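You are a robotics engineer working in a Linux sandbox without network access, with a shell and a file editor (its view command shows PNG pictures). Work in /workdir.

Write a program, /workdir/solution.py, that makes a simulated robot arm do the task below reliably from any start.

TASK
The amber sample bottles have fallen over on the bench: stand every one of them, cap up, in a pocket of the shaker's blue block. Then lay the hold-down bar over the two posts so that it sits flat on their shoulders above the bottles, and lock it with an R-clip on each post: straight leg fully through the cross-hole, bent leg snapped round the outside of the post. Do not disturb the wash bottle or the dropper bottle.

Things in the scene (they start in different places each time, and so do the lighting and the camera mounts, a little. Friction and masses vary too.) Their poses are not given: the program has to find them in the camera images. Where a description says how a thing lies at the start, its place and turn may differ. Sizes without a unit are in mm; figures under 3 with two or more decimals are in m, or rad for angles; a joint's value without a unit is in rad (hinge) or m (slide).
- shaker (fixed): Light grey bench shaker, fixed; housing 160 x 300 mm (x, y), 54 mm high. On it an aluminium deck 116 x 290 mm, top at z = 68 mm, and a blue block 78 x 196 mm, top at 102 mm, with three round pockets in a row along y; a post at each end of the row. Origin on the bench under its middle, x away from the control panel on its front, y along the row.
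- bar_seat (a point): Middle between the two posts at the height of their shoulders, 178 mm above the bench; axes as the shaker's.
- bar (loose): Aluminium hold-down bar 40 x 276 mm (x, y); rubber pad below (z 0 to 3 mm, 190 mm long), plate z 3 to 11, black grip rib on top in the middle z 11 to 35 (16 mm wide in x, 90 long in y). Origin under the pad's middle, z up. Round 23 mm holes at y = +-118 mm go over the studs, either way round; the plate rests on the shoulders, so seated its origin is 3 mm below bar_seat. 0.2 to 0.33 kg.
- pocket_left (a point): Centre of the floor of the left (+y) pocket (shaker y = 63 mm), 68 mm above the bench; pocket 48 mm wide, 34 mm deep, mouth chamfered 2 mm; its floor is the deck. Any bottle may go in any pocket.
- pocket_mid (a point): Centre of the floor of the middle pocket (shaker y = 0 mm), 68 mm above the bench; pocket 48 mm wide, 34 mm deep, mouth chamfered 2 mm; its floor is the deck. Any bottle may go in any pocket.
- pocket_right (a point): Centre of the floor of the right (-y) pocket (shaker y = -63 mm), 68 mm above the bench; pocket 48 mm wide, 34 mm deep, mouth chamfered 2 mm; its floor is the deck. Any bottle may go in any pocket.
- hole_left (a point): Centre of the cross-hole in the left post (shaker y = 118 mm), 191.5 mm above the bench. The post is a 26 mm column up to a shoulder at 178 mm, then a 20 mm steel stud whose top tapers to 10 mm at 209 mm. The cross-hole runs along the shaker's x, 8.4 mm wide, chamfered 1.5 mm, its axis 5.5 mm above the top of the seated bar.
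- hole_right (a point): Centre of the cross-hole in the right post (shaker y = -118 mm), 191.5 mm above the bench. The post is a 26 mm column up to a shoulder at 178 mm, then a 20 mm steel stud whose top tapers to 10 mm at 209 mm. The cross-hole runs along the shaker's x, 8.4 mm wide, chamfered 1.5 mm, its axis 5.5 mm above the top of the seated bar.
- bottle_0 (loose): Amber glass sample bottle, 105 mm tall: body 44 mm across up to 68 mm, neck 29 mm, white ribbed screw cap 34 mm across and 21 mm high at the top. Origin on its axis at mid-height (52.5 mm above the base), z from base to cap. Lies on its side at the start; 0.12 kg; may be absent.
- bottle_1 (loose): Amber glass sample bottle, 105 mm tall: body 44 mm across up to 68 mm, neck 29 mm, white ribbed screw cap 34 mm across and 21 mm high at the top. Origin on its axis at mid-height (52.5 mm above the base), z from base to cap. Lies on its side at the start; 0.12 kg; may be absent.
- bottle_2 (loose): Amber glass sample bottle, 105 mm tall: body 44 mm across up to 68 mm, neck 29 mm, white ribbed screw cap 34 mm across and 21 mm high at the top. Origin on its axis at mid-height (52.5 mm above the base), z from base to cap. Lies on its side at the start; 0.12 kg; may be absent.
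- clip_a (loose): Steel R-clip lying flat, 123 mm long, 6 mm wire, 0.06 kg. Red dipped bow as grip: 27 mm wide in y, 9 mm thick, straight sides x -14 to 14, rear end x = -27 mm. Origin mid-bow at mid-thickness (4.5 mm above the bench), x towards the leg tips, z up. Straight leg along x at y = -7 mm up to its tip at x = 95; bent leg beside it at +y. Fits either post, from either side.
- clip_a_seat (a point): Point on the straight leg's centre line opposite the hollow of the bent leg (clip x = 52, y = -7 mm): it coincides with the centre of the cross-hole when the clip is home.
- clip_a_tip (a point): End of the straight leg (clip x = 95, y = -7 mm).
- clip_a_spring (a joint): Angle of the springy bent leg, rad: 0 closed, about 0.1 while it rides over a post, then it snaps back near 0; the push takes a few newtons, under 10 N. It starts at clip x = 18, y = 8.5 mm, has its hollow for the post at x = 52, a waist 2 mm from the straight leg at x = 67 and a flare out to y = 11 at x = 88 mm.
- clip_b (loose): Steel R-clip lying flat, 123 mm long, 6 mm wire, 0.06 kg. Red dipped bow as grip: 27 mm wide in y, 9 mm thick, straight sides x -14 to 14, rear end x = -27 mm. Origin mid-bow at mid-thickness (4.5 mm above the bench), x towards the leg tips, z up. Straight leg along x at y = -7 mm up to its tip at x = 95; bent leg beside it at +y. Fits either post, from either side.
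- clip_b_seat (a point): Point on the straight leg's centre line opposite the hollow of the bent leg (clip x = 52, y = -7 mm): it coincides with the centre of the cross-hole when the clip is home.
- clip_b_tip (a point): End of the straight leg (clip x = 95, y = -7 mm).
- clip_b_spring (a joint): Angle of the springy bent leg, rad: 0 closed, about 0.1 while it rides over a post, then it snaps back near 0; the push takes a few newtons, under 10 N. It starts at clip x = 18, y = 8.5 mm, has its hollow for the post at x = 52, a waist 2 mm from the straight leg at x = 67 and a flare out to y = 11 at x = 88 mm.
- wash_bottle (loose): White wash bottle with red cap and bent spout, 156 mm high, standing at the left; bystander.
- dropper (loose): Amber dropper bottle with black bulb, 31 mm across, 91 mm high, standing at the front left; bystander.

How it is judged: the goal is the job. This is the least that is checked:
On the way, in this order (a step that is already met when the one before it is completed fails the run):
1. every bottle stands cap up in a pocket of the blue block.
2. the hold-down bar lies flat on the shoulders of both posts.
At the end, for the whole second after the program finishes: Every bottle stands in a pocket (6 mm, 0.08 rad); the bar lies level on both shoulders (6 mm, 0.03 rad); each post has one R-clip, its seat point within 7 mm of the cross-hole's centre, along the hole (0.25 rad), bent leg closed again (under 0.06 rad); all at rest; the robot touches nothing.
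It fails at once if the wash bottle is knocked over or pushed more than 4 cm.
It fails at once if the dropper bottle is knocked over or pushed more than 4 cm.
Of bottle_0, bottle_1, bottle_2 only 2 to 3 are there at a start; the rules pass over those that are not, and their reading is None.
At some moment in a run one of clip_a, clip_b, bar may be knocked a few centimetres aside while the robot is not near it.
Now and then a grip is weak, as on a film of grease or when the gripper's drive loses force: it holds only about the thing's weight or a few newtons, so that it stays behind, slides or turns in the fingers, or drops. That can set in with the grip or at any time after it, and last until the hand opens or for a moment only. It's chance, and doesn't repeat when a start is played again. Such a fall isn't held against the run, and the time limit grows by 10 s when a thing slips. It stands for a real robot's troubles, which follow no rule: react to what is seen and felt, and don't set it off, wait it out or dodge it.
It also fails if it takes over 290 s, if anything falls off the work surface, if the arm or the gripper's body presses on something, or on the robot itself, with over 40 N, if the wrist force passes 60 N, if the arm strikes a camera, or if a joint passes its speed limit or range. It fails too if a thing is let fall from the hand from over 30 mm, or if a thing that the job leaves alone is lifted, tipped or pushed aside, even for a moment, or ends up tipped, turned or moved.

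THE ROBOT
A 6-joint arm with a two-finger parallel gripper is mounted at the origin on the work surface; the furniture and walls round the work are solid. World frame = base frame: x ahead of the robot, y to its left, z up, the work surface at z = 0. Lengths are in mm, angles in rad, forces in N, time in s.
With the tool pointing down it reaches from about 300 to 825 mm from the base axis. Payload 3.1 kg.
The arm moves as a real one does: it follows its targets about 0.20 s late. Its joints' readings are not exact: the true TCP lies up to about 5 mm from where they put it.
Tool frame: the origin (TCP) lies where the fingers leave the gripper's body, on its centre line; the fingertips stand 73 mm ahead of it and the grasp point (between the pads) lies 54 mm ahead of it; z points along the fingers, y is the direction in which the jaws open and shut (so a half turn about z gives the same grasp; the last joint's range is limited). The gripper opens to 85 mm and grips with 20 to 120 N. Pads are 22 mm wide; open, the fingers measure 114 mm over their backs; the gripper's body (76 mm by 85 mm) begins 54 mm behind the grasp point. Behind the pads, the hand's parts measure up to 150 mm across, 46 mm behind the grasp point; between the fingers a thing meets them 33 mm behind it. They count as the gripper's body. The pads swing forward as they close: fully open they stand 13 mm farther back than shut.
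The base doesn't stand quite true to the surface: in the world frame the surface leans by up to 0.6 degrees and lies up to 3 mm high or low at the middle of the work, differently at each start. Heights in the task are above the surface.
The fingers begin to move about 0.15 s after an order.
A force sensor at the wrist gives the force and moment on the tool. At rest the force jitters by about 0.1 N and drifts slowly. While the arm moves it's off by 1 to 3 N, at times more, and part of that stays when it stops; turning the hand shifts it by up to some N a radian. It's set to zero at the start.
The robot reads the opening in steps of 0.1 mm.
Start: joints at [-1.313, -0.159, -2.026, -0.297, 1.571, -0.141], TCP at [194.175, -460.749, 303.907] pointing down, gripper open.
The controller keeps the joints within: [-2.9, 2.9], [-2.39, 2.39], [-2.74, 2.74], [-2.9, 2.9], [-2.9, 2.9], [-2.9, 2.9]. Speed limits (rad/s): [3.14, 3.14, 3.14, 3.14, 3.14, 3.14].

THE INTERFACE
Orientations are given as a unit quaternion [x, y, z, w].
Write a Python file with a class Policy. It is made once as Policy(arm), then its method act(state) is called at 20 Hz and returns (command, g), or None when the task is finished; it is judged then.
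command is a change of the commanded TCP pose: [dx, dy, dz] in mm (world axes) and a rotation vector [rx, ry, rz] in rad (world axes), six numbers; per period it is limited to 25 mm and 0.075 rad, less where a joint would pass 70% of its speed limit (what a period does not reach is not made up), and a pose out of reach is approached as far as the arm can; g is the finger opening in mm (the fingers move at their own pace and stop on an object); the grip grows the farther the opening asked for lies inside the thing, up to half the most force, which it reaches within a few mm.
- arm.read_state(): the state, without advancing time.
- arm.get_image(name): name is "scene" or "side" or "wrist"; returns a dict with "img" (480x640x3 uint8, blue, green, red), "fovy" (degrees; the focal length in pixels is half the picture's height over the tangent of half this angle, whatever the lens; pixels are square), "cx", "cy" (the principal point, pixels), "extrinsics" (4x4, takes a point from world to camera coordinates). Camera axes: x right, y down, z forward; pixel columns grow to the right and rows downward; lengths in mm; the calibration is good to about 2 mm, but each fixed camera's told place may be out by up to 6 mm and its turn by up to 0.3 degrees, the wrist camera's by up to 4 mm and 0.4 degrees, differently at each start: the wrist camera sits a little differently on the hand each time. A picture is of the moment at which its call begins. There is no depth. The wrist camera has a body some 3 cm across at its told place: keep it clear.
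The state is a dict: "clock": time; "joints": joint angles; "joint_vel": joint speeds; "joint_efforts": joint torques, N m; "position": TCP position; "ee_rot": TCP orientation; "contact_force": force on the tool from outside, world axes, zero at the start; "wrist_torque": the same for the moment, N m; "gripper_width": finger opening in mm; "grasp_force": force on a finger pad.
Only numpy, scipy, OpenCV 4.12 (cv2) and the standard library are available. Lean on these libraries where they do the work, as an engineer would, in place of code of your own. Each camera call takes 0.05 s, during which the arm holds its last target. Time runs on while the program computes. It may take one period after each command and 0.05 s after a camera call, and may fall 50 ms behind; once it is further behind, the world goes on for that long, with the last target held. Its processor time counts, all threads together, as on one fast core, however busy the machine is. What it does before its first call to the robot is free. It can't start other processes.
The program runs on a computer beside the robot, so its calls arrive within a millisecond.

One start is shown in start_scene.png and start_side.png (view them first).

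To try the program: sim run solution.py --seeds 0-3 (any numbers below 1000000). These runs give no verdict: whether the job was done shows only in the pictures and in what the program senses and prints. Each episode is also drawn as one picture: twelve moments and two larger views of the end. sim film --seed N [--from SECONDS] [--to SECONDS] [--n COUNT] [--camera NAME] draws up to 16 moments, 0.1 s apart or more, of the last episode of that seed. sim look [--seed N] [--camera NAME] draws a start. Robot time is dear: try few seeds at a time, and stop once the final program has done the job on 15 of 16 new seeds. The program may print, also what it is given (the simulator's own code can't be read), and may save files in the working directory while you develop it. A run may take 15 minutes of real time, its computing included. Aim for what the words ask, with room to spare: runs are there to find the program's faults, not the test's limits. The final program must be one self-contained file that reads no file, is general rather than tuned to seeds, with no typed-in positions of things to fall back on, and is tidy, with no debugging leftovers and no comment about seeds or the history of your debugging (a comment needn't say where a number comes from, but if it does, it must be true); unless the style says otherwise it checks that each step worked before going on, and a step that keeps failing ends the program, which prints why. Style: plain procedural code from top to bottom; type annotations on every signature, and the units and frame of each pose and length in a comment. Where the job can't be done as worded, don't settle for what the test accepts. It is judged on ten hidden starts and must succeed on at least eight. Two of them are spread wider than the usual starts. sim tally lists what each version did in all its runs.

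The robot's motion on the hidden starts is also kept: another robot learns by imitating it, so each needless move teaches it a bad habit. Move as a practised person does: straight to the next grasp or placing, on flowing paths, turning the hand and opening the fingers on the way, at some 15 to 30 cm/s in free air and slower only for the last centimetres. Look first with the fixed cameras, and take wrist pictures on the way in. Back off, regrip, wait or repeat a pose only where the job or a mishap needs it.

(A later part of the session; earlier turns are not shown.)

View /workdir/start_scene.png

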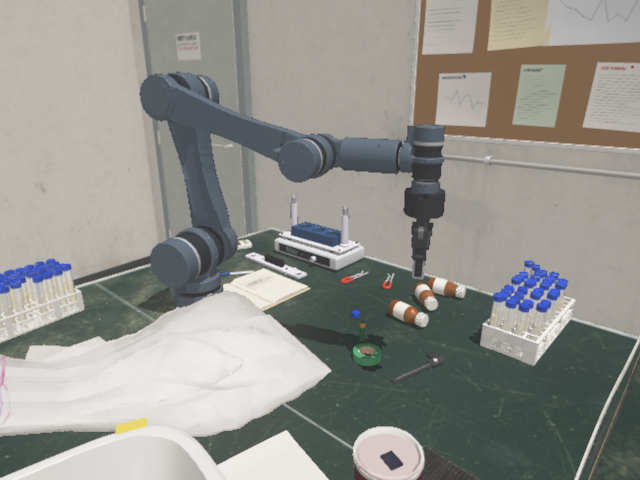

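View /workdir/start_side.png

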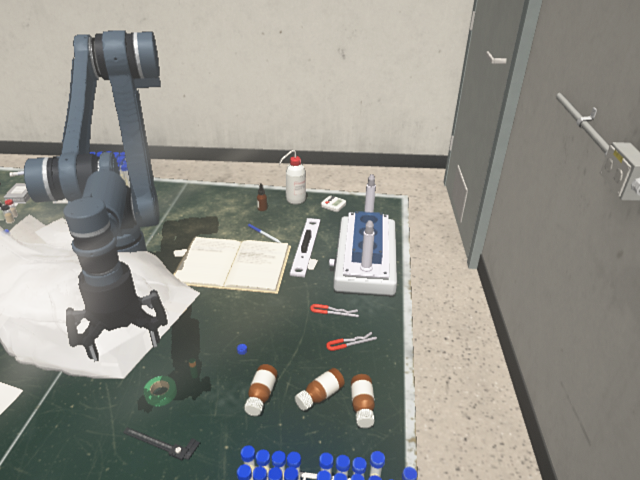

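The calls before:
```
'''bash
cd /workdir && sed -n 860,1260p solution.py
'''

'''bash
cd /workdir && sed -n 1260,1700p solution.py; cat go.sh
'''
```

```text
    rows, columns = np.nonzero(caps & (stats[labels, cv2.CC_STAT_AREA] > 1500))
    spots = np.unique(np.round(back_project(view, np.c_[columns, rows], TUBE_HEIGHT)[:, :2] / 12) * 12, axis=0)
    rods = [(x, y, 0, x, y, TUBE_HEIGHT - 4, 8) for x, y in spots if x > 0 and np.hypot(x, y) < FARTHEST]
    return np.reshape(rods, (-1, 7))


def survey_bench(robot: Robot) -> Bench:
    """Finds the shaker, the rack and all loose things with the side camera."""
    view = take_view(robot, "side")
    shaker, share = best_of(survey(view, SHAKER, np.radians(np.arange(-60, 61, 4)), 7, 0.72))
    if share < 0.35:
        raise GiveUp("the shaker is not to be seen")
    bench = Bench(shaker, survey_rack(view))
    for shape, most in ((BOTTLE, len(POCKET_YS)), (BAR, 1), (CLIP, len(POST_YS))):
        bench.loose[shape.name] = survey_loose(view, bench, shape)[:most]
    return bench


def pocket_pose(bench: Bench, y: float) -> Array:
    """Pose of a bottle that stands in the pocket at y (mm, shaker frame)."""
    return bench.shaker @ pose_at((0, y, DECK_Z))


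def seat_pose(bench: Bench) -> Array:
    """Pose of the seated bar."""
    return bench.shaker @ pose_at((0, 0, SHOULDER_Z - 3))


def solids_of(shape: Shape, pose: Array) -> list[Array]:
    """Corners (mm, world) of convex solids that cover a bottle, a clip or the bar at a pose."""
    if shape is BOTTLE:
        solids = [np.vstack([ring_points((0, 0, z), radius) for z in heights])
                  for radius, heights in ((24, (0, 72)), (19, (72, 106)))]
    elif shape is CLIP:
        solids = [box_corners((-28, 96), (-14, 15), (0,))]
    else:
        solids = [box_corners((-22, 22), (-140, 140), (2, 12)), box_corners((-10, 10), (-47, 47), (11, 36))]
    return [carry_points(pose, solid) for solid in solids]


def measure_shaker(view: View, bench: Bench, grip: Grip, least: float) -> None:
    """Improves the shaker's pose from a wrist picture with a thing in the hand, if the share `least` of it matches."""
    solids = solids_of(grip.shape, view.hand @ grip.held)
    solids += [solid for y in bench.filled for solid in solids_of(BOTTLE, pocket_pose(bench, y))]
    solids += solids_of(BAR, seat_pose(bench)) if bench.bar_seated else []
    solids += [carry_points(bench.shaker, np.vstack([ring_points((0, y, z), 14) for z in (BLOCK_Z, STUD_Z)]))
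               for y in POST_YS]
    view = masked(view, solids)
    if bench.shaker_measured:
        spread = (2, 2, 0.5, 0.001, 0.001, 0.002) if bench.filled else (3, 3, 2, 0.002, 0.002, 0.005)
        pose, share = fit(view, shaker_outline, bench.shaker, spread, (12, 8, 4, 2))
    else:
        pose, share = fit(view, shaker_outline, bench.shaker, (10, 15, 5, 0.004, 0.004, 0.04), (40, 24, 12, 6, 3, 2))
    if share > least:
        bench.shaker, bench.shaker_measured = pose, True


def obstacles(bench: Bench) -> Array:
    """Rods (world) of everything known but the thing being fetched, which is not in the bench's lists."""
    rods = [rods_of(SHAKER, bench.shaker), bench.rack, BASE_ROD]
    rods += [rods_of(shape, pose) for shape in (BOTTLE, BAR, CLIP) for pose in bench.loose[shape.name]]
    rods += [rods_of(BOTTLE, pocket_pose(bench, y)) for y in bench.filled]
    rods += [rods_of(BAR, seat_pose(bench))] if bench.bar_seated else []
    return np.vstack(rods + [rods_of(CLIP, pose) for pose in bench.clipped])


def amber_overlap(view: View, pose: Array, amber: Array, own: Array) -> float:
    """How well (0..1) a bottle at a pose agrees with the amber pixels and covers those that can only be its own.

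    Both are given at half size."""
    bands = [(0, 22, 18, 22, 1), (18, 22, 54, 22, 0), (54, 22, 68, 22, 1), (68, 22, 84, 13.5, 1), (84, 17, 105, 17, 0)]
    eye_z = carry_points(np.linalg.inv(pose), view.camera[:3, 3])[2]
    drawn = np.zeros_like(amber)
    for low, low_radius, high, high_radius, is_amber in sorted(bands, key=lambda band: -abs(band[0] + 9 - eye_z)):
        rims = np.vstack([ring_points(Z * low, low_radius, 24), ring_points(Z * high, high_radius, 24)])
        pixels = np.rint(project(view, carry_points(pose, rims)) / 2).astype(np.int32)
        cv2.fillConvexPoly(drawn, cv2.convexHull(pixels), is_amber)
    drawn &= 1 - view.hidden[::2, ::2]
    return np.count_nonzero(drawn & amber) / max(np.count_nonzero(drawn | own), 1)


def find_held_bottle(view: View, expected: Array, others: Sequence[Array]) -> tuple[Array, float]:
    """Pose of the bottle in the hand, near an expected pose, and how well (0..1) the picture agrees with it.

    The cap's edges give its place; how far it has turned between the pads shows in the amber beside the cap.
    `others` are the poses of the bottles that may be behind it."""
    blank = replace(view, hidden=0 * view.hidden)
    between = masked(blank, [carry_points(view.hand, box_corners((-90, 90), (-23, 23), (-20, 100)))]).hidden
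    behind = masked(blank, [solid for other in others for solid in solids_of(BOTTLE, other)]).hidden
    amber = (colour_match(view.image[::2, ::2], AMBER) > 0.5) & (between & (1 - view.hidden))[::2, ::2]
    own, to_cap, to_base = amber & (1 - behind[::2, ::2]), pose_at(Z * CAP_MIDDLE), pose_at(Z * -CAP_MIDDLE)

    def turned(pose: Array, degrees: Sequence[float]) -> tuple[Array, float]:
        """The pose turned about its cap by that one of some angles (degrees) that agrees best, and how well."""
        poses = [pose @ to_cap @ pose_at(pitch=pivot) @ to_base for pivot in np.radians(degrees)]
        return best_of([(other, amber_overlap(view, other, amber, own)) for other in poses])

    pose = fit(view, bottle_outline, expected, BOTTLE.play, (8, 4, 2))[0]
    overlap = amber_overlap(view, pose, amber, own)
    if overlap > max(turned(pose, (3, -3, 6, -6))[1] - 0.04, 0.65):
        return pose, overlap
    spread = (1.5, 0.7, 2, 0.005, 0.02, 1e-4)
    for slide in (0, 6, 12):  # mm out of the fingers
        rough = turned(expected @ pose_at(Z * -slide), range(-96, 97, 8))[0] @ to_cap
        rough = fit(view, capped_outline, rough, spread, (14, 8, 4, 2))[0]
        fits = [fit(view, capped_outline, rough @ pose_at(pitch=pivot), spread, (4, 2))
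                for pivot in np.radians(np.arange(-4.5, 5, 1.5))]
        fits = [(cap @ to_base, share + amber_overlap(view, cap @ to_base, amber, own)) for cap, share in fits]
        other = best_of(fits)[0]
        other_overlap = amber_overlap(view, other, amber, own)
        if other_overlap > overlap + (0.06 if slide else 0.02):
            pose, overlap = other, other_overlap
        if overlap > 0.8:
            break
    return pose, overlap


def find_held(view: View, shape: Shape, expected: Array) -> tuple[Array, float]:
    """Pose of the clip or the bar in the hand, near an expected pose, and the share of its edges that match."""
    held = np.linalg.inv(view.hand) @ expected
    spread = np.multiply(shape.play, (2, 2, 2, 1, 1, 1)) + np.r_[0, 0, 0, 0.08 * np.abs(held[1, :3])]
    pose, share = fit(view, shape.outline, expected, spread, (8, 4, 3, 2))
    if np.linalg.norm(turn_between(expected, pose)) < 0.1:  # smaller turns between the pads can't be told from above
        pose, share = fit(view, shape.outline, expected, shape.play, (8, 4, 2))
    if share < 0.65:
        moves = [pose_at(Z * 14, 0, pivot) @ pose_at(Z * -14) for pivot in np.radians(np.arange(-88, 89, 8))]
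        moves += [pose_at(slide) for slide in box_corners((-14, -7, 0, 7), (0,), (0, 7))]
        other, other_share = best_of([fit(view, shape.outline, view.hand @ move @ held, spread) for move in moves])
        if other_share > share + 0.15:
            pose, share = other, other_share
    return pose, share


def measure_held(view: View, bench: Bench, grip: Grip) -> bool:
    """Updates a thing's pose in the hand from a wrist picture; returns whether it has moved much there."""
    shape, expected = grip.shape, view.hand @ grip.held
    if shape is BOTTLE:
        others = bench.loose["bottle"] + [pocket_pose(bench, y) for y in bench.filled]
        pose, agreement = find_held_bottle(view, expected, others)
    else:
        pose, agreement = find_held(view, shape, expected)
    if agreement < 0.38:
        raise Mishap(f"the {shape.name} has slipped in the fingers")
    grip.held = np.linalg.inv(view.hand) @ pose
    ends = np.reshape(np.asarray(shape.rods)[:, :6], (-1, 3))
    return np.linalg.norm(carry_points(pose, ends) - carry_points(expected, ends), axis=1).max() > 7


# ================================================================ picking up and putting down

def overhead(robot: Robot, bench: Bench, stance: Array, height: float) -> Array:
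    """A stance at a height (mm, world) with a clear way down to another: right above it, or away from the shaker."""
    away = np.r_[stance[:2] - bench.shaker[:2, 3], 0]
    balls, rods, choices = moving_balls(robot), obstacles(bench), []
    for distance in (0, 40, 80, 120):
        top = shifted(raised(stance, height), distance * away / max(np.linalg.norm(away), 1.0))
        rooms = rooms_along([stance, top], balls, rods)
        choices.append((np.maximum(10 - rooms, 0).sum() + distance / 10, top))
        if rooms[2:].min() > 10:
            break
    return min(choices, key=lambda choice: choice[0])[1]


def travel(robot: Robot, bench: Bench, target: Array) -> Step:
    """Sets off for a stance: directly if it is close by, else in an arc over the posts."""
    rods, change = obstacles(bench), target - robot.goal
    if np.linalg.norm(change[:2]) > 60 or np.linalg.norm(change[3:]) > 0.5 or not way_is_clear(robot, [target], rods):
        height = max(TRAVEL_Z + (70 if robot.grip else 0), target[2], robot.goal[2])
        yield from glide(robot, overhead(robot, bench, robot.goal, height), lead=0.6)
        yield from cut_corner(robot, overhead(robot, bench, target, height), rods)
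        yield from run_until(robot, max(0.45 * time_left(robot), 0.5))
    yield from cut_corner(robot, target, rods)


def carry(robot: Robot, bench: Bench, target: Array) -> Step:
    """Sets off for a stance in front of the shaker: straight, else in a curve round the posts, else over them."""
    rods = obstacles(bench)
    wide = shifted((robot.goal + target) / 2, -60 * bench.shaker[:3, 0])
    if not way_is_clear(robot, [target], rods):
        if not way_is_clear(robot, [wide, target], rods):
            return (yield from travel(robot, bench, target))
        yield from cut_corner(robot, wide, rods)
        yield from run_until(robot, 0.55 * time_left(robot))
    yield from cut_corner(robot, target, rods)


def take_hold(robot: Robot, shape: Shape, pose: Array, held: Array, width: float) -> Step:
    """From just above it, grips a thing at a pose, `width` (mm) across, so that it sits at `held` (hand frame)."""
    if (yield from feel_way(robot, stance_for(pose, held), 90, 12, robot.state["contact_force"], 2.5)):
        yield from glide(robot, shifted(robot.goal, Z * 1.5))
    if not (yield from close_on(robot, width)):
        raise Mishap(f"the fingers got no firm hold of the {shape.name}")
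    robot.grip = Grip(shape, np.linalg.inv(hand_now(robot)) @ pose, width, robot.goal.copy())


def sight_loose(view: View, shape: Shape, pose: Array, spread: Array) -> tuple[Array, Array] | None:
    """Pose of the thing that a wrist picture shows nearest to a pose, and the flip (own frame) that this took."""
    upright = shape is BOTTLE and pose[2, 2] > 0.8
    reaches, choices = (24, 16, 10, 6, 3, 2) if shape is BOTTLE else (12, 6, 3, 2), []
    for within, turn in ((20, 9), (70, 42)):  # mm and degrees: where it was seen, then where it may have been knocked
        yaws = np.zeros(1) if upright else np.radians(np.arange(-turn, turn + 1, 3))
        for flip in (pose_at(), pose_at(roll=np.pi)) if shape is CLIP else (pose_at(),):
            for guess in search(view, shape, pose @ flip, yaws, 4, (within, within), 0.72)[:6]:
                seen, share = fit(view, shape.outline, guess, spread, reaches)
                if share > shape.least:
                    choices.append((share - np.linalg.norm(seen[:3, 3] - pose[:3, 3]) / 400, seen, flip))
        if any(score > shape.least + 0.1 for score, _, _ in choices):
            break
    return max(choices, key=lambda choice: choice[0])[1:] if choices else None


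def find_on_edge(view: View, pose: Array) -> Array | None:
    """Pose of a clip that a wrist picture shows standing on its edge near a pose."""
    yaws, fits = np.radians(np.arange(-42, 43, 2)), []
    for roll in (np.pi / 2, -np.pi / 2):
        on_edge = pose_at(pose[:3, 3] + Z * 9, heading(pose[:3, 0]), roll=roll)
        fits += [fit(view, clip_outline, guess, (6, 4, 6, 0.1, 0.08, 0.03))
                 for guess in search(view, CLIP, on_edge, yaws, 3, (50, 50), 0.75)[:2]]
    seen, share = best_of(fits)
    return seen if share > 0.4 else None


def topple_clip(robot: Robot, pose: Array) -> Step:
    """From above a pose, with the fingers open, pushes over a clip that stands on its edge there, if one does."""
    seen = find_on_edge(take_view(robot, "wrist"), pose)
    if seen is not None:
        print(f"At {robot.state['clock']:.1f} s the clip stands on its edge.")
        flat = pose_at(np.r_[seen[:2, 3], pose[2, 3]], heading(seen[:3, 0]))  # its height hardly shows from above
        astride = stance_for(flat, clip_held(-12))
        yield from glide(robot, shifted(astride, Z * 20), 120)
        yield from feel_way(robot, astride, 60, 10, robot.state["contact_force"], 1.5)
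        yield from feel_way(robot, shifted(robot.goal, -40 * flat[:3, 1]), 60, 10, robot.state["contact_force"], 3)


def pick_up(robot: Robot, bench: Bench, shape: Shape, pose: Array, held: Array, width: float) -> Step:
    """Grips the thing seen near a pose, `width` (mm) across, looking again on the way in.

    `held` is the pose that it is to have in the hand frame."""
    on_bench = abs(pose[2, 3] - shape.rest[2, 3]) < 12
    spread = np.r_[6, 6, 6, 0.08 * np.abs(pose[2, :3]) + (0.006 if on_bench else 0.05)]
    standoff = Z * (50 if shape is BOTTLE else 42)  # mm above the grasp at which the fingers are clear of the thing
    room = room_at(stance_for(pose, held), finger_balls(width + 18), obstacles(bench))
    if room < -20:
        raise Lost(f"the {shape.name} seems to lie where the hand has no room")
    robot.opening = width + (18 if room > 2 else 10)
    yield from travel(robot, bench, shifted(stance_for(pose, held), standoff))
    yield from run_until(robot, 0.3)
    sighting = yield from look(robot, lambda view: sight_loose(view, shape, pose, spread))
    if sighting is None:
        if shape is CLIP:
            yield from topple_clip(robot, pose)
        raise Lost(f"the {shape.name} is not where it was seen")
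    pose, held = sighting[0], held @ sighting[1]
    yield from glide(robot, shifted(stance_for(pose, held), standoff), lead=0.15)
    closer, share = fit(take_view(robot, "wrist"), shape.outline, pose, spread / 3, (8, 4, 2))
    if share < shape.sharp:
        yield from catch_up(robot, 8)
        closer, share = fit(take_view(robot, "wrist"), shape.outline, pose, spread, (24, 16, 8, 4, 2))
    bench.fetching = pose = closer if share > shape.least else pose
    if room_at(stance_for(pose, held), finger_balls(robot.opening), obstacles(bench)) < -12:
        raise Mishap(f"the {shape.name} lies where the hand has no room")
    yield from glide(robot, shifted(stance_for(pose, held), standoff * 0.6), 200, lead=0.25)
    yield from take_hold(robot, shape, pose, held, width)


def lift(robot: Robot, bench: Bench, height: float) -> Step:
    """Starts to raise the grasp point to a height (mm, world); returns once the lagging hand is under way.

    If the grip gives way as it takes the weight, the hand stays down."""
    grip = robot.grip
    start_stroke(robot, overhead(robot, bench, robot.goal, height), FAST)
    while robot.stance[2] < min(grip.taken[2] + 45, height - 1):
        yield from tick(robot)
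        if grip.slackened:
            if grip.shape is CLIP:  # the fingers would close over so flat a thing and flick it
                robot.grip, robot.opening = None, grip.width + 10
            yield from pull_back(robot, shifted(grip.taken, Z * (4 if robot.grip else 14)))
            raise Mishap(f"the grip on the {grip.shape.name} is weak")


def check_grip(robot: Robot, bench: Bench) -> None:
    """Makes sure, by feel and by a wrist picture, that a thing just lifted is held firmly and as it was gripped."""
    if robot.grip.slackened or measure_held(take_view(robot, "wrist"), bench, robot.grip):
        raise Mishap(f"the {robot.grip.shape.name} has slipped in the fingers")


def put_back(robot: Robot, bench: Bench) -> Step:
    """Lays the thing in the hand down where it was taken; one that hangs askew is drawn out flat on the way down."""
    grip = robot.grip
    if np.linalg.norm(robot.goal[:2] - grip.taken[:2]) > 50:
        middle = hand_pose(grip.taken)[:3, :3] @ carry_points(grip.held, grip.shape.probes[:, :3].mean(axis=0))
        yield from travel(robot, bench, shifted(grip.taken, np.r_[middle[:2], 115]))
        yield from catch_up(robot, 15)
    yield from feel_way(robot, shifted(grip.taken, Z * -0.5), 90, 14, robot.state["contact_force"], 1.5)


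# ================================================================ the bottles

@dataclass
class BottlePlan:
    index: int  # in the bench's list
    pose: Array  # with its -x side to the hand
    held: Array  # pose in the hand frame
    yaw: float  # rad, of the hand at the pocket
    room: float  # mm round the hand at the grasp


def bottle_held(side: int, slant: float, height: float = CAP_MIDDLE) -> Array:
    """Pose (hand frame) of a bottle gripped at a height (mm) above its base.

    The fingers slant (rad) from square to it towards its base; the camera is on the cap's side (1) or not (-1)."""
    on_axis = np.array([height, 0, BOTTLE_RADIUS + 1, 0 if side > 0 else np.pi, -side * slant, 0])
    return np.linalg.inv(hand_pose(on_axis) @ pose_at(Z * -7)) @ BOTTLE.rest


def upright_over(held: Array, yaw: float, base: Array) -> Array:
    """Stance, near a yaw (rad), that stands a bottle at `held` (pose in the hand frame) upright on the pose `base`."""
    axis = held[:3, 2]
    hand = hand_pose(np.array([0, 0, 0, yaw, np.arctan2(axis[0], -axis[2]), 0]))
    hand[:3, :3] = Rotation.from_rotvec(np.cross(hand[:3, :3] @ axis, base[:3, 2])).as_matrix() @ hand[:3, :3]
    hand[:3, 3] = base[:3, 3] - hand[:3, :3] @ held[:3, 3]
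    return stance_of(hand)


def pocket_yaws(bench: Bench, pocket: float, held: Array) -> tuple[Array, Array]:
    """Yaws (rad) at which the hand could stand a bottle in the pocket at y (mm, shaker frame), and their room (mm).

    `held` is the bottle's pose in the hand frame."""
    base, lean = pocket_pose(bench, pocket), held[0, 2]
    if abs(lean) < 0.4:
        turns = np.arange(-180, 180, 15)
    elif lean > 0:
        turns = [turn for turn in range(-30, 31, 10) if turn * pocket <= 0]  # the camera must face the block
    else:
        turns = [*range(140, 171, 5), 215, 230]
    stances = np.array([upright_over(held, heading(base[:3, 0]) + turn, base) for turn in np.radians(turns)])
    balls, rods = finger_balls(42), obstacles(replace(bench, rack=bench.rack[:0]))
    return stances[:, 3], np.array([room_at(stance, balls, rods) for stance in stances])


def plan_bottle(robot: Robot, bench: Bench, pocket: float) -> BottlePlan:
    """Chooses a bottle and a grip for the pocket at y (mm, shaker frame): with room, and with little turning."""
    bottles, balls, plans = bench.loose["bottle"], finger_balls(50), []
    others = [obstacles(replace(bench, loose={**bench.loose, "bottle": bottles[:i] + bottles[i + 1:]}))
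              for i in range(len(bottles))]
    for side, slant, dislike in ((1, 40, 0.0), (1, 33, 0.3), (1, 29, 1.2), (-1, 42, 2.5), (-1, 33, 2.8)):
        held = bottle_held(side, np.radians(slant))
        yaws, rooms = pocket_yaws(bench, pocket, held)
        for index, bottle in enumerate(bottles):
            spins = np.radians(np.arange(0, 360, 30)) if bottle[2, 2] > 0.8 else [heading(-bottle[2, :2])]
            for pose in (bottle @ pose_at(yaw=spin) for spin in spins):
                grasp = stance_for(pose, held)
                farther = shifted(grasp, np.r_[0.02 * grasp[:2], 40])  # reach is needed for the way in, too
                room = min(room_at(grasp, balls, others[index]), room_at(farther, balls, others[index]))
                costs = np.abs(yaws - grasp[3]) + 0.6 * np.maximum(8 - rooms, 0) + 2 * np.maximum(-rooms, 0)
                cost = (costs.min() + abs(grasp[3] - robot.goal[3]) + np.linalg.norm(grasp[:2] - robot.goal[:2]) / 500
                        + dislike + 0.5 * max(10 - room, 0) + 100 * (room < 0))
                plans.append((cost, BottlePlan(index, pose, held, yaws[costs.argmin()], room)))
    return min(plans, key=lambda pair: pair[0])[1]


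def shift_bottle(robot: Robot, bench: Bench, pose: Array) -> Step:
    """Moves a bottle that can't be gripped aslant where it lies (a pose) to bare bench; returns its new pose."""
    view, rods, balls = take_view(robot, "side"), obstacles(bench), finger_balls(60)
    held = max((bottle_held(side, 0.0, 45) for side in (1, -1)),
               key=lambda held: min(room_at(stance_for(pose, held), balls, rods), 10) - abs(stance_for(pose, held)[3]))
    spots = []
    for distance in range(0, 401, 50):
        for spot in ring_points((*pose[:2, 3], 0), distance, 1 + distance // 12):
            there = pose_at(spot, heading(-bench.shaker[:3, 1])) @ BOTTLE.rest
            patch = carry_points(there, box_corners((BOTTLE_RADIUS,), (-60, 0, 60), (-30, 50, 130)))
            bare = colours_at(view, patch, DARK, 0.0).mean() > 0.85 and colours_at(view, patch, BLUE, 1.0).max() < 0.5
            room = min(room_at(stance_for(there, way), balls, rods) for way in (held, bottle_held(1, np.radians(40))))
            if bare and min(room, room_at(stance_for(there, held), load_balls(BOTTLE, held), rods)) > 20:
                spots.append(there)
        if spots:
            break
    else:
        raise GiveUp("a bottle can't be gripped where it lies, and there is no room to move it to")
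    yield from pick_up(robot, bench, BOTTLE, pose, held, 2 * BOTTLE_RADIUS)
    down = stance_for(spots[0], robot.grip.held)
    yield from glide(robot, shifted(robot.goal, Z * 90), lead=0.2)
    yield from travel(robot, bench, shifted(down, Z * 40))
    yield from catch_up(robot, 20)
    yield from feel_way(robot, shifted(down, Z * -8), 60, 6, robot.state["contact_force"])
    yield from let_go(robot, 62)
    yield from glide(robot, shifted(robot.goal, Z * 60), lead=0.1)
    return spots[0]


def stands_in(view: View, bench: Bench, pocket: float) -> bool:
    """Whether a wrist picture shows a bottle standing in the pocket at y (mm, shaker frame)."""
    base = pocket_pose(bench, pocket)
    pose, share = fit(view, pocketed_outline, base, (2, 2, 1.5, 0.02, 0.02, 1e-4), (10, 5, 3, 2))
    return share > 0.33 and np.linalg.norm(carry_points(pose, Z * CAP_MIDDLE) - carry_points(base, Z * CAP_MIDDLE)) < 8


def bottle_over(bench: Bench, pocket: float, plan: BottlePlan, grip: Grip, offset: Sequence[float]) -> Array:
    """Stance with the held bottle upright and its base at an offset (mm, shaker axes) from a pocket's floor."""
    return upright_over(grip.held, plan.yaw, pocket_pose(bench, pocket) @ pose_at(offset))
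```

```text


def sight_pocket(robot: Robot, bench: Bench, pocket: float, plan: BottlePlan, least: float | None) -> None:
    """Measures the held bottle, and the shaker too if the share `least` of it that must match is given.

    If the bottle has turned in the fingers, the yaw at the pocket at y (mm, shaker frame) is chosen anew."""
    view = take_view(robot, "wrist")
    if measure_held(view, bench, robot.grip):
        yaws, rooms = pocket_yaws(bench, pocket, robot.grip.held)
        if rooms.max() < 2:
            raise Mishap("the bottle has turned too far in the fingers")
        plan.yaw = yaws[np.argmin(np.abs(yaws - plan.yaw) + 0.6 * np.maximum(8 - rooms, 0))]
    if least:
        measure_shaker(view, bench, robot.grip, least)


def stand_bottle(robot: Robot, bench: Bench, pocket: float, plan: BottlePlan) -> Step:
    """Fetches a bottle as planned and stands it in the pocket at y (mm, shaker frame), coming in from the front."""
    yield from pick_up(robot, bench, BOTTLE, plan.pose, plan.held, BOTTLE.width)
    grip, rods = robot.grip, obstacles(bench)
    yield from lift(robot, bench, grip.taken[2] + 100)
    yield from carry(robot, bench, bottle_over(bench, pocket, plan, grip, (-95, -25, 60)))
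    yield from run_until(robot, time_left(robot) - 0.15)
    check_grip(robot, bench)
    yield from run_until(robot, 0.35)
    sight_pocket(robot, bench, pocket, plan, None if bench.shaker_measured else SHAKER.sharp)
    if not bench.shaker_measured:
        yield from catch_up(robot, 4)
        sight_pocket(robot, bench, pocket, plan, SHAKER.least)
    if not bench.shaker_measured:
        raise Mishap("the block is not recognised from close by")
    yield from cut_corner(robot, bottle_over(bench, pocket, plan, grip, Z * 50), rods, 220)
    for nudge in ((0, 0), (0, 0), (3, 0), (-3, 0), (0, 3), (0, -3)):
        yield from catch_up(robot, (8, 8, 15))
        sight_pocket(robot, bench, pocket, plan, SHAKER.least)
        start_stroke(robot, bottle_over(bench, pocket, plan, grip, (*nudge, 41)), 120)
        yield from catch_up(robot, (2.5, 2.5, 20), grip.held[:3, 3])
        floor = bottle_over(bench, pocket, plan, grip, (*nudge, -1))
        if (yield from feel_way(robot, floor, 75, 12, robot.state["contact_force"], 1.2)) < 7:
            break
        print(f"At {robot.state['clock']:.1f} s the bottle caught on the pocket's mouth.")
        yield from glide(robot, raised(robot.goal, floor[2] + 50), 120)
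    else:
        raise Mishap("the bottle does not go into the pocket")
    yield from let_go(robot, 43)
    yield from glide(robot, shifted(robot.goal, Z * 20 - 45 * hand_pose(robot.goal)[:3, 2]), 200, lead=0.1)
    if not (yield from look(robot, lambda view: stands_in(view, bench, pocket))):
        raise Lost("the bottle does not stand in its pocket")
    bench.filled.append(pocket)


# ================================================================ the bar

def plan_bar(robot: Robot, bench: Bench, pose: Array) -> tuple[Array, Array]:
    """The bar's pose, named the way round that is best to grip, and its pose in the hand frame."""
    held = np.linalg.inv(hand_pose(np.array([0, 0, 33, np.pi / 2, 0, 0])))
    ways = [pose, pose @ pose_at(yaw=np.pi)]
    grasps = [stance_for(way, held) for way in ways]
    costs = [abs(grasp[3] - robot.goal[3]) + max(5 - room_at(grasp, finger_balls(34), obstacles(bench)), 0)
             for grasp in grasps]
    return ways[int(np.argmin(costs))], held


def lies_on_posts(view: View, bench: Bench) -> bool:
    """Whether a wrist picture shows the bar lying level on both shoulders."""
    seat, holes = seat_pose(bench), box_corners((0,), POST_YS, (0,))
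    pose, share = fit(view, bar_outline, seat, (2, 2, 3, 0.02, 0.005, 0.01), (10, 5, 3, 2))
    return share > 0.45 and np.linalg.norm(carry_points(pose, holes) - carry_points(seat, holes), axis=1).max() < 6


def bar_over(bench: Bench, grip: Grip, height: float) -> Array:
    """Stance with the held bar at a height (mm) above its seat, the way round that it was taken."""
    reversed_ends = (hand_pose(grip.taken) @ grip.held)[:3, 1] @ bench.shaker[:3, 1] < 0
    return stance_for(seat_pose(bench) @ pose_at(Z * height, np.pi * reversed_ends), grip.held)


def lay_bar(robot: Robot, bench: Bench, pose: Array) -> Step:
    """Fetches the bar at a pose by its rib and lays it over the studs on the posts' shoulders."""
    yield from pick_up(robot, bench, BAR, *plan_bar(robot, bench, pose), BAR.width)
    grip = robot.grip
    yield from lift(robot, bench, max(bar_over(bench, grip, 55)[2], grip.taken[2] + 50))
    yield from run_until(robot, 0.7)
    check_grip(robot, bench)
    yield from cut_corner(robot, bar_over(bench, grip, 50), obstacles(bench))
    for nudge in (0, 0, 4, -4):
        yield from catch_up(robot, (12, 12, 15))
        view = take_view(robot, "wrist")
        measure_held(view, bench, grip)
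        measure_shaker(view, bench, grip, SHAKER.least)
        along = nudge * bench.shaker[:3, 1]
        start_stroke(robot, shifted(bar_over(bench, grip, 39), along), 120)
        yield from catch_up(robot, (3.5, 3.5, 20))
        seat = shifted(bar_over(bench, grip, -1.5), along)
        if (yield from feel_way(robot, seat, 60, 13, robot.state["contact_force"], 1.2)) < 7:
            break
        print(f"At {robot.state['clock']:.1f} s the bar caught on a stud.")
        yield from glide(robot, raised(robot.goal, seat[2] + 50), 120)
    else:
        raise Mishap("the bar does not go over the studs")
    yield from let_go(robot, 34)
    yield from glide(robot, raised(robot.goal, TRAVEL_Z), lead=0.1)
    if not (yield from look(robot, lambda view: lies_on_posts(view, bench))):
        raise Lost("the bar does not lie on the shoulders")
    bench.bar_seated = True


# ================================================================ the clips

def clip_held(depth: float) -> Array:
    """Pose (hand frame) of a clip with its tip under the camera, its mid-plane `depth` (mm) behind the fingertips."""
    return pose_at((0, 0, fingertip_reach(CLIP.width - 2) - depth), roll=np.pi)


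def plan_clip(bench: Bench, pose: Array) -> Array:
    """The pose (hand frame) in which to hold the clip at a pose: tip under the camera if the arm allows."""
    held = clip_held(2.8) @ pose_at(roll=0 if pose[2, 2] > 0 else np.pi)
    ways = [held, pose_at(yaw=np.pi) @ held]
    rooms = [room_at(stance_for(pose, way), finger_balls(37), obstacles(bench)) for way in ways]
    return ways[0] if rooms[0] > min(rooms[1], 0) - 5 else ways[1]


def clip_at_post(bench: Bench, post: float, held: Array, tip: Sequence[float]) -> Array:
    """Pose of a clip, held as `held` (hand frame) by an upright hand, in line with the hole of the post at y (mm).

    Its tip is at `tip` (mm) from the hole's centre: onward, along the shaker's y, and up."""
    lie = np.diag([*np.sign(np.diag(held)[:3]) * (1, -1, -1), 1])
    return bench.shaker @ pose_at((0, post + tip[1], HOLE_Z + tip[2])) @ lie @ pose_at(tip[0] * X - CLIP_TIP)


def tip_at(bench: Bench, post: float, grip: Grip, tip: Sequence[float]) -> Array:
    """Stance that puts the held clip's tip at `tip` (mm; onward, sideways, up) from the hole of the post at y (mm)."""
    return stance_for(clip_at_post(bench, post, grip.held, tip), grip.held)


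def clip_depth(bench: Bench, post: float, pose: Array) -> tuple[float, float]:
    """How far (mm) a clip at a pose has yet to go through the post at y (mm), and how far (mm) it is off the hole."""
    hole = carry_points(np.linalg.inv(pose) @ bench.shaker, (0, post, HOLE_Z)) - CLIP_SEAT
    return float(hole[0]), float(np.linalg.norm(hole[1:]))


def find_in_post(view: View, bench: Bench, post: float, held: Array) -> Array | None:
    """Pose of a clip that a wrist picture shows hanging in the post at y (mm), put there as `held` (hand frame)."""
    fits = []
    for tip in range(43, -6, -6):
        level = clip_at_post(bench, post, held, (tip, 0, 0))
        hole = CLIP_TIP - tip * X
        droop = 3.5 / (min(tip, 14) + 17)  # rad; the leg's play between the hole's roof and the bar's edge
        guess = level @ pose_at(hole, pitch=-droop * np.sign(level[2, 2])) @ pose_at(-hole)
        fits.append(fit(view, clip_outline, guess, (3, 2, 3, 0.06, 0.04, 0.04)))
        if fits[-1][1] > 0.7:
            break
    pose, share = best_of(fits)
    return pose if share > 0.5 and clip_depth(bench, post, pose)[1] < 8 else None


def note_locked(view: View, bench: Bench, post: float, held: Array) -> bool:
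    """Whether a wrist picture shows a clip home in the post at y (mm, shaker frame); if so, the bench notes it.

    `held` is the pose (hand frame) in which it was put there."""
    pose = find_in_post(view, bench, post, held)
    if pose is None or abs(clip_depth(bench, post, pose)[0]) > 4:
        return False
    bench.clipped.append(pose)
    return True


def thread_clip(robot: Robot, bench: Bench, post: float, pose: Array) -> Step:
    """Fetches the clip at a pose and puts its tip into the cross-hole of the post at y (mm, shaker frame)."""
    yield from pick_up(robot, bench, CLIP, pose, plan_clip(bench, pose), CLIP.width)
    grip, rods = robot.grip, obstacles(bench)
    before = tip_at(bench, post, grip, (-50, 0, 9))
    if rooms_along([raised(grip.taken, before[2]), before], moving_balls(robot), rods).min() < 15:
        before[2] += 36  # over the posts
    yield from lift(robot, bench, max(before[2], grip.taken[2] + 50))
    yield from run_until(robot, 0.75)
    check_grip(robot, bench)
    yield from cut_corner(robot, before, rods)
    yield from run_until(robot, 0.45)
    # The tip comes in high over the bar's edge; if it then turns out low, the bar guides it into the hole.
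    yield from cut_corner(robot, tip_at(bench, post, grip, (-42, 0, 8)), rods, 150)
    yield from run_until(robot, 0.15)
    measure_shaker(take_view(robot, "wrist"), bench, grip, SHAKER.sharp)
    droop = 0.0  # mm by which the tip has been felt to hang low
    for aside, up in ((0, 1), (0, -1.5), (2.5, -1), (-2.5, -1), (0, 3.5)):
        start_stroke(robot, tip_at(bench, post, grip, (-17, aside, 5.5 + droop)), 90)
        yield from catch_up(robot, (4, 1.8, 1.8), carry_points(grip.held, CLIP_TIP))
        view = take_view(robot, "wrist")
        if grip.slackened or measure_held(view, bench, grip):
            yield from glide(robot, shifted(robot.goal, -25 * (view.hand @ grip.held)[:3, 0]), 120)
            raise Mishap("the clip has slipped in the fingers")
        measure_shaker(view, bench, grip, SHAKER.least)
        rest = robot.state["contact_force"]
        yield from glide(robot, tip_at(bench, post, grip, (-13.5, aside, up + droop)), 35, lead=0.16)
        yield from catch_up(robot, (20, 1.8, 20), carry_points(grip.held, CLIP_TIP))
        short = yield from feel_way(robot, tip_at(bench, post, grip, (6, aside, up + droop)), 38, 10, rest, 6)
        if not short:
            return
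        print(f"At {robot.state['clock']:.1f} s the clip's tip missed the hole.")
        droop += 5 * (short > 20)  # stopped that early, it has met the bar's edge
        yield from glide(robot, tip_at(bench, post, grip, (-28, 0, 5 + droop)), 60)
    raise Mishap("the clip's tip does not find the hole")


def regrip_clip(robot: Robot, pose: Array) -> Step:
    """Grips a clip that hangs in a post at a pose, coming from just above it."""
    held = clip_held(8) @ np.diag([*np.sign(np.diag(pose)[:3]), 1])
    for _ in range(TRIES):
        yield from glide(robot, shifted(stance_for(pose, held), Z * 25), 150)
        try:
            return (yield from take_hold(robot, CLIP, pose, held, CLIP.width))
        except Mishap as mishap:
            print(f"At {robot.state['clock']:.1f} s {mishap}.")
            yield from let_go(robot, 45)
    raise GiveUp("the clip in the post can't be gripped")


def lock_post(robot: Robot, bench: Bench, post: float, pose: Array) -> Step:
    """Takes the clip at a pose and pushes it home through the cross-hole of the post at y (mm, shaker frame)."""
    short, off = clip_depth(bench, post, pose)
    if off < 8 and short < 50:
        yield from let_go(robot, 45)
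        yield from travel(robot, bench, np.r_[pose[:2, 3], TRAVEL_Z, heading(bench.shaker[:3, 0]), 0, 0])
        yield from run_until(robot, 0.0)
        yield from regrip_clip(robot, pose)
    else:
        yield from thread_clip(robot, bench, post, pose)
    for _ in range(TRIES):
        grip, robot.grip = robot.grip, None  # in the hole the clip can't drop, even if the pads slide off its bow
        home = tip_at(bench, post, grip, (CLIP_TIP[0] - CLIP_SEAT[0] + 0.5, 0, 1))
        yield from feel_way(robot, home, 65, 22, robot.state["contact_force"], 1.8)
        yield from let_go(robot, 45)
        yield from glide(robot, raised(robot.goal, TRAVEL_Z), lead=0.0)
        if (yield from look(robot, lambda view: note_locked(view, bench, post, grip.held))):
            return
        pose = find_in_post(take_view(robot, "wrist"), bench, post, grip.held)
        if pose is None:
            raise Lost("the clip is not in the post")
        print(f"At {robot.state['clock']:.1f} s the clip is not home yet.")
        yield from regrip_clip(robot, pose)
    raise GiveUp("the clip does not snap home")


# ================================================================ mishaps

def find_fallen(view: View, bench: Bench, shape: Shape, place: float, spot: Array) -> Array | None:
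    """Pose of a thing that has fallen near a spot (mm, world x and y), on whatever and however aslant it lies.

    A clip may also hang in its post, at y = `place` (mm, shaker frame)."""
    flips = (0, np.pi) if shape is CLIP else (0,)
    for flip in flips if shape is CLIP else ():
        hanging = find_in_post(view, bench, place, clip_held(0) @ pose_at(roll=flip))
        if hanging is not None:
            return hanging
    known = {"bottle": [pocket_pose(bench, y) for y in bench.filled], "clip": bench.clipped, "bar": []}[shape.name]
    view = masked(view, [solid for pose in known + bench.loose[shape.name] for solid in solids_of(shape, pose)])
    slopes = {"bottle": (0, 0.4, -0.4, -0.9, -np.pi / 2), "clip": (0, 0.4, -0.4, 0.8, -0.8), "bar": (0, 0.3)}  # rad
    yaws, grid, fits = np.radians(np.arange(0, 360, 5)), 7 if shape is BAR else 4, []
    for height, slope, flip in product((0, 35, 70, 105, 140, 175), slopes[shape.name], flips):
        sloped = pose_at((*spot, height), roll=slope) if shape is BAR else pose_at((*spot, height), pitch=slope)
        level = height == 0 and slope in (0, -np.pi / 2)  # on the bench, which is likeliest
        found = search(view, shape, sloped @ shape.rest @ pose_at(roll=flip), yaws, grid, (200, 200), 0.75)
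        for guess in found if level else found[:2]:
            spread = np.r_[8, 8, 8, 0.2 * np.abs(guess[2, :3]) + 0.003] if level else (20, 20, 20, 0.2, 0.2, 0.2)
            pose, share = fit(view, shape.outline, guess, spread, (12, 8, 6, 3, 2))
            if share > 0.6 and rods_of(shape, pose)[:, [2, 5]].min() > -10:
                fits.append((pose, share + 0.15 * level))
    return best_of(fits)[0] if fits else None


def note_placed(view: View, bench: Bench, shape: Shape, place: float) -> bool:
    """Whether a wrist picture shows that a thing has ended up in its place after all; if so, the bench notes it."""
    if shape is BAR:
        bench.bar_seated = lies_on_posts(view, bench)
        return bench.bar_seated
    if shape is BOTTLE:
        landed = [y for y in POCKET_YS if y not in bench.filled and stands_in(view, bench, y)]
        bench.filled += landed[:1]
        return bool(landed)
    return any(note_locked(view, bench, place, clip_held(0) @ pose_at(roll=flip)) for flip in (0, np.pi))


def find_again(robot: Robot, bench: Bench, shape: Shape, place: float, spot: Array) -> Step:
    """Looks for a thing lost near a spot (mm, world x and y); returns whether it has turned up in its place.

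    First the side camera is asked, then the wrist camera from above, then both fixed ones with the arm aside."""
    count = len(bench.loose[shape.name]) + 1
    above = np.r_[spot * (1 - 30 / np.linalg.norm(spot)), 320, heading(spot), 0, 0]
    looks = [("side", None), ("wrist", above), ("side", START_STANCE), ("scene", None)]
    if shape is CLIP and np.linalg.norm(spot - carry_points(bench.shaker, (0, place, 0))[:2]) < 140:
        del looks[0]  # from the side, a clip that hangs in the post looks like one on the bench behind it
    for camera, stance in looks:
        if stance is not None:
            robot.opening = 85.0
            yield from travel(robot, bench, stance)
        yield from catch_up(robot, 2)
        view = take_view(robot, camera)
        if camera != "wrist":
            found = survey_loose(view, bench, shape)[:count]
        elif note_placed(view, bench, shape, place):
            return True
        else:
            fallen = find_fallen(view, bench, shape, place, spot)
            found = [] if fallen is None else bench.loose[shape.name] + [fallen]
        if len(found) == count:
            bench.loose[shape.name] = found
            return False
    raise GiveUp(f"a {shape.name} is not to be found")


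def recover(robot: Robot, bench: Bench, shape: Shape) -> Step:
    """Gets the hand empty and clear after a mishap; returns whether the thing got lost on the way."""
    halt(robot)
    lost = False
    if robot.grip:
        try:
            yield from put_back(robot, bench)
        except Mishap as mishap:
            if robot.grip:
                raise GiveUp(f"the {shape.name} can't be put back: {mishap}") from mishap
            print(f"At {robot.state['clock']:.1f} s {mishap}.")
            lost = isinstance(mishap, Lost)
            halt(robot)
    yield from let_go(robot, max(robot.state["gripper_width"] + 10, shape.width + 10))
    yield from glide(robot, shifted(robot.goal, Z * 60), lead=0.1)
    yield from catch_up(robot, 15)
    return lost


# ================================================================ the job

def place_one(robot: Robot, bench: Bench, shape: Shape, place: float = 0.0) -> Step:
    """Brings one thing of a shape to its pocket or post at y = `place` (mm, shaker frame), trying again if need be."""
    if not bench.loose[shape.name] and (yield from find_again(robot, bench, shape, place, robot.goal[:2])):
        return
    for _ in range(TRIES):
        loose = bench.loose[shape.name]
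        if shape is BOTTLE:
            plan = plan_bottle(robot, bench, place)
            pose = plan.pose
            del loose[plan.index]
        else:
            pose = loose.pop(int(np.argmin([np.linalg.norm(other[:2, 3] - robot.goal[:2]) for other in loose])))
        bench.fetching = pose
        try:
            if shape is BAR:
                yield from lay_bar(robot, bench, pose)
            elif shape is CLIP:
                yield from lock_post(robot, bench, place, pose)
            elif plan.room >= 0:
                yield from stand_bottle(robot, bench, place, plan)
            else:
                loose.append((yield from shift_bottle(robot, bench, pose)))
                continue
            return
        except Mishap as mishap:
            print(f"At {robot.state['clock']:.1f} s {mishap}.")
            lost = isinstance(mishap, Lost)
        if not (yield from recover(robot, bench, shape)) and not lost:
            loose.append(bench.fetching)
        elif (yield from find_again(robot, bench, shape, place, hand_now(robot)[:2, 3])):
            return
    raise GiveUp(f"{TRIES} tries to place a {shape.name} have failed")


def refresh(robot: Robot, bench: Bench, shape: Shape, most: int) -> None:
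    """Takes the poses of the loose things of a shape, at most so many, from a new side picture unless it misses one."""
    found = survey_loose(take_view(robot, "side"), bench, shape)[:most]
    if len(found) >= len(bench.loose[shape.name]):
        bench.loose[shape.name] = found


def do_job(robot: Robot) -> Step:
    """The whole job: the bottles, then the bar, then the clips."""
    measure_mount(robot)
    bench = survey_bench(robot)
    left, middle, right = POCKET_YS
    pockets = (left, right, middle) if len(bench.loose["bottle"]) == 3 else (right, middle, left)
    while bench.loose["bottle"] or len(bench.filled) < 2:
        yield from place_one(robot, bench, BOTTLE, next(y for y in pockets if y not in bench.filled))
        if len(bench.filled) < len(pockets):
            refresh(robot, bench, BOTTLE, len(pockets) - len(bench.filled))
    yield from place_one(robot, bench, BAR)
    for post in POST_YS:
        refresh(robot, bench, CLIP, len(POST_YS) - len(bench.clipped))
        yield from place_one(robot, bench, CLIP, post)
    yield from catch_up(robot, 3)
    print(f"Done: {len(bench.filled)} bottles stand in the block and the bar is locked on both posts.")


class Policy:
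    def __init__(self, arm: Any) -> None:
        self.robot = Robot(arm)
        self.job = do_job(self.robot)

    def act(self, state: dict[str, Any]) -> tuple[Array, float] | None:
        """The next change of the TCP's pose (mm and rad, world axes) and finger opening (mm); None at the end."""
        self.robot.state = state
        try:
            return next(self.job, None)
        except (GiveUp, Mishap) as reason:
            print(f"Stopped: {reason}.")
            return None
cat solution.py $2 tail.py > dev.py; sim run dev.py --seeds $1
```

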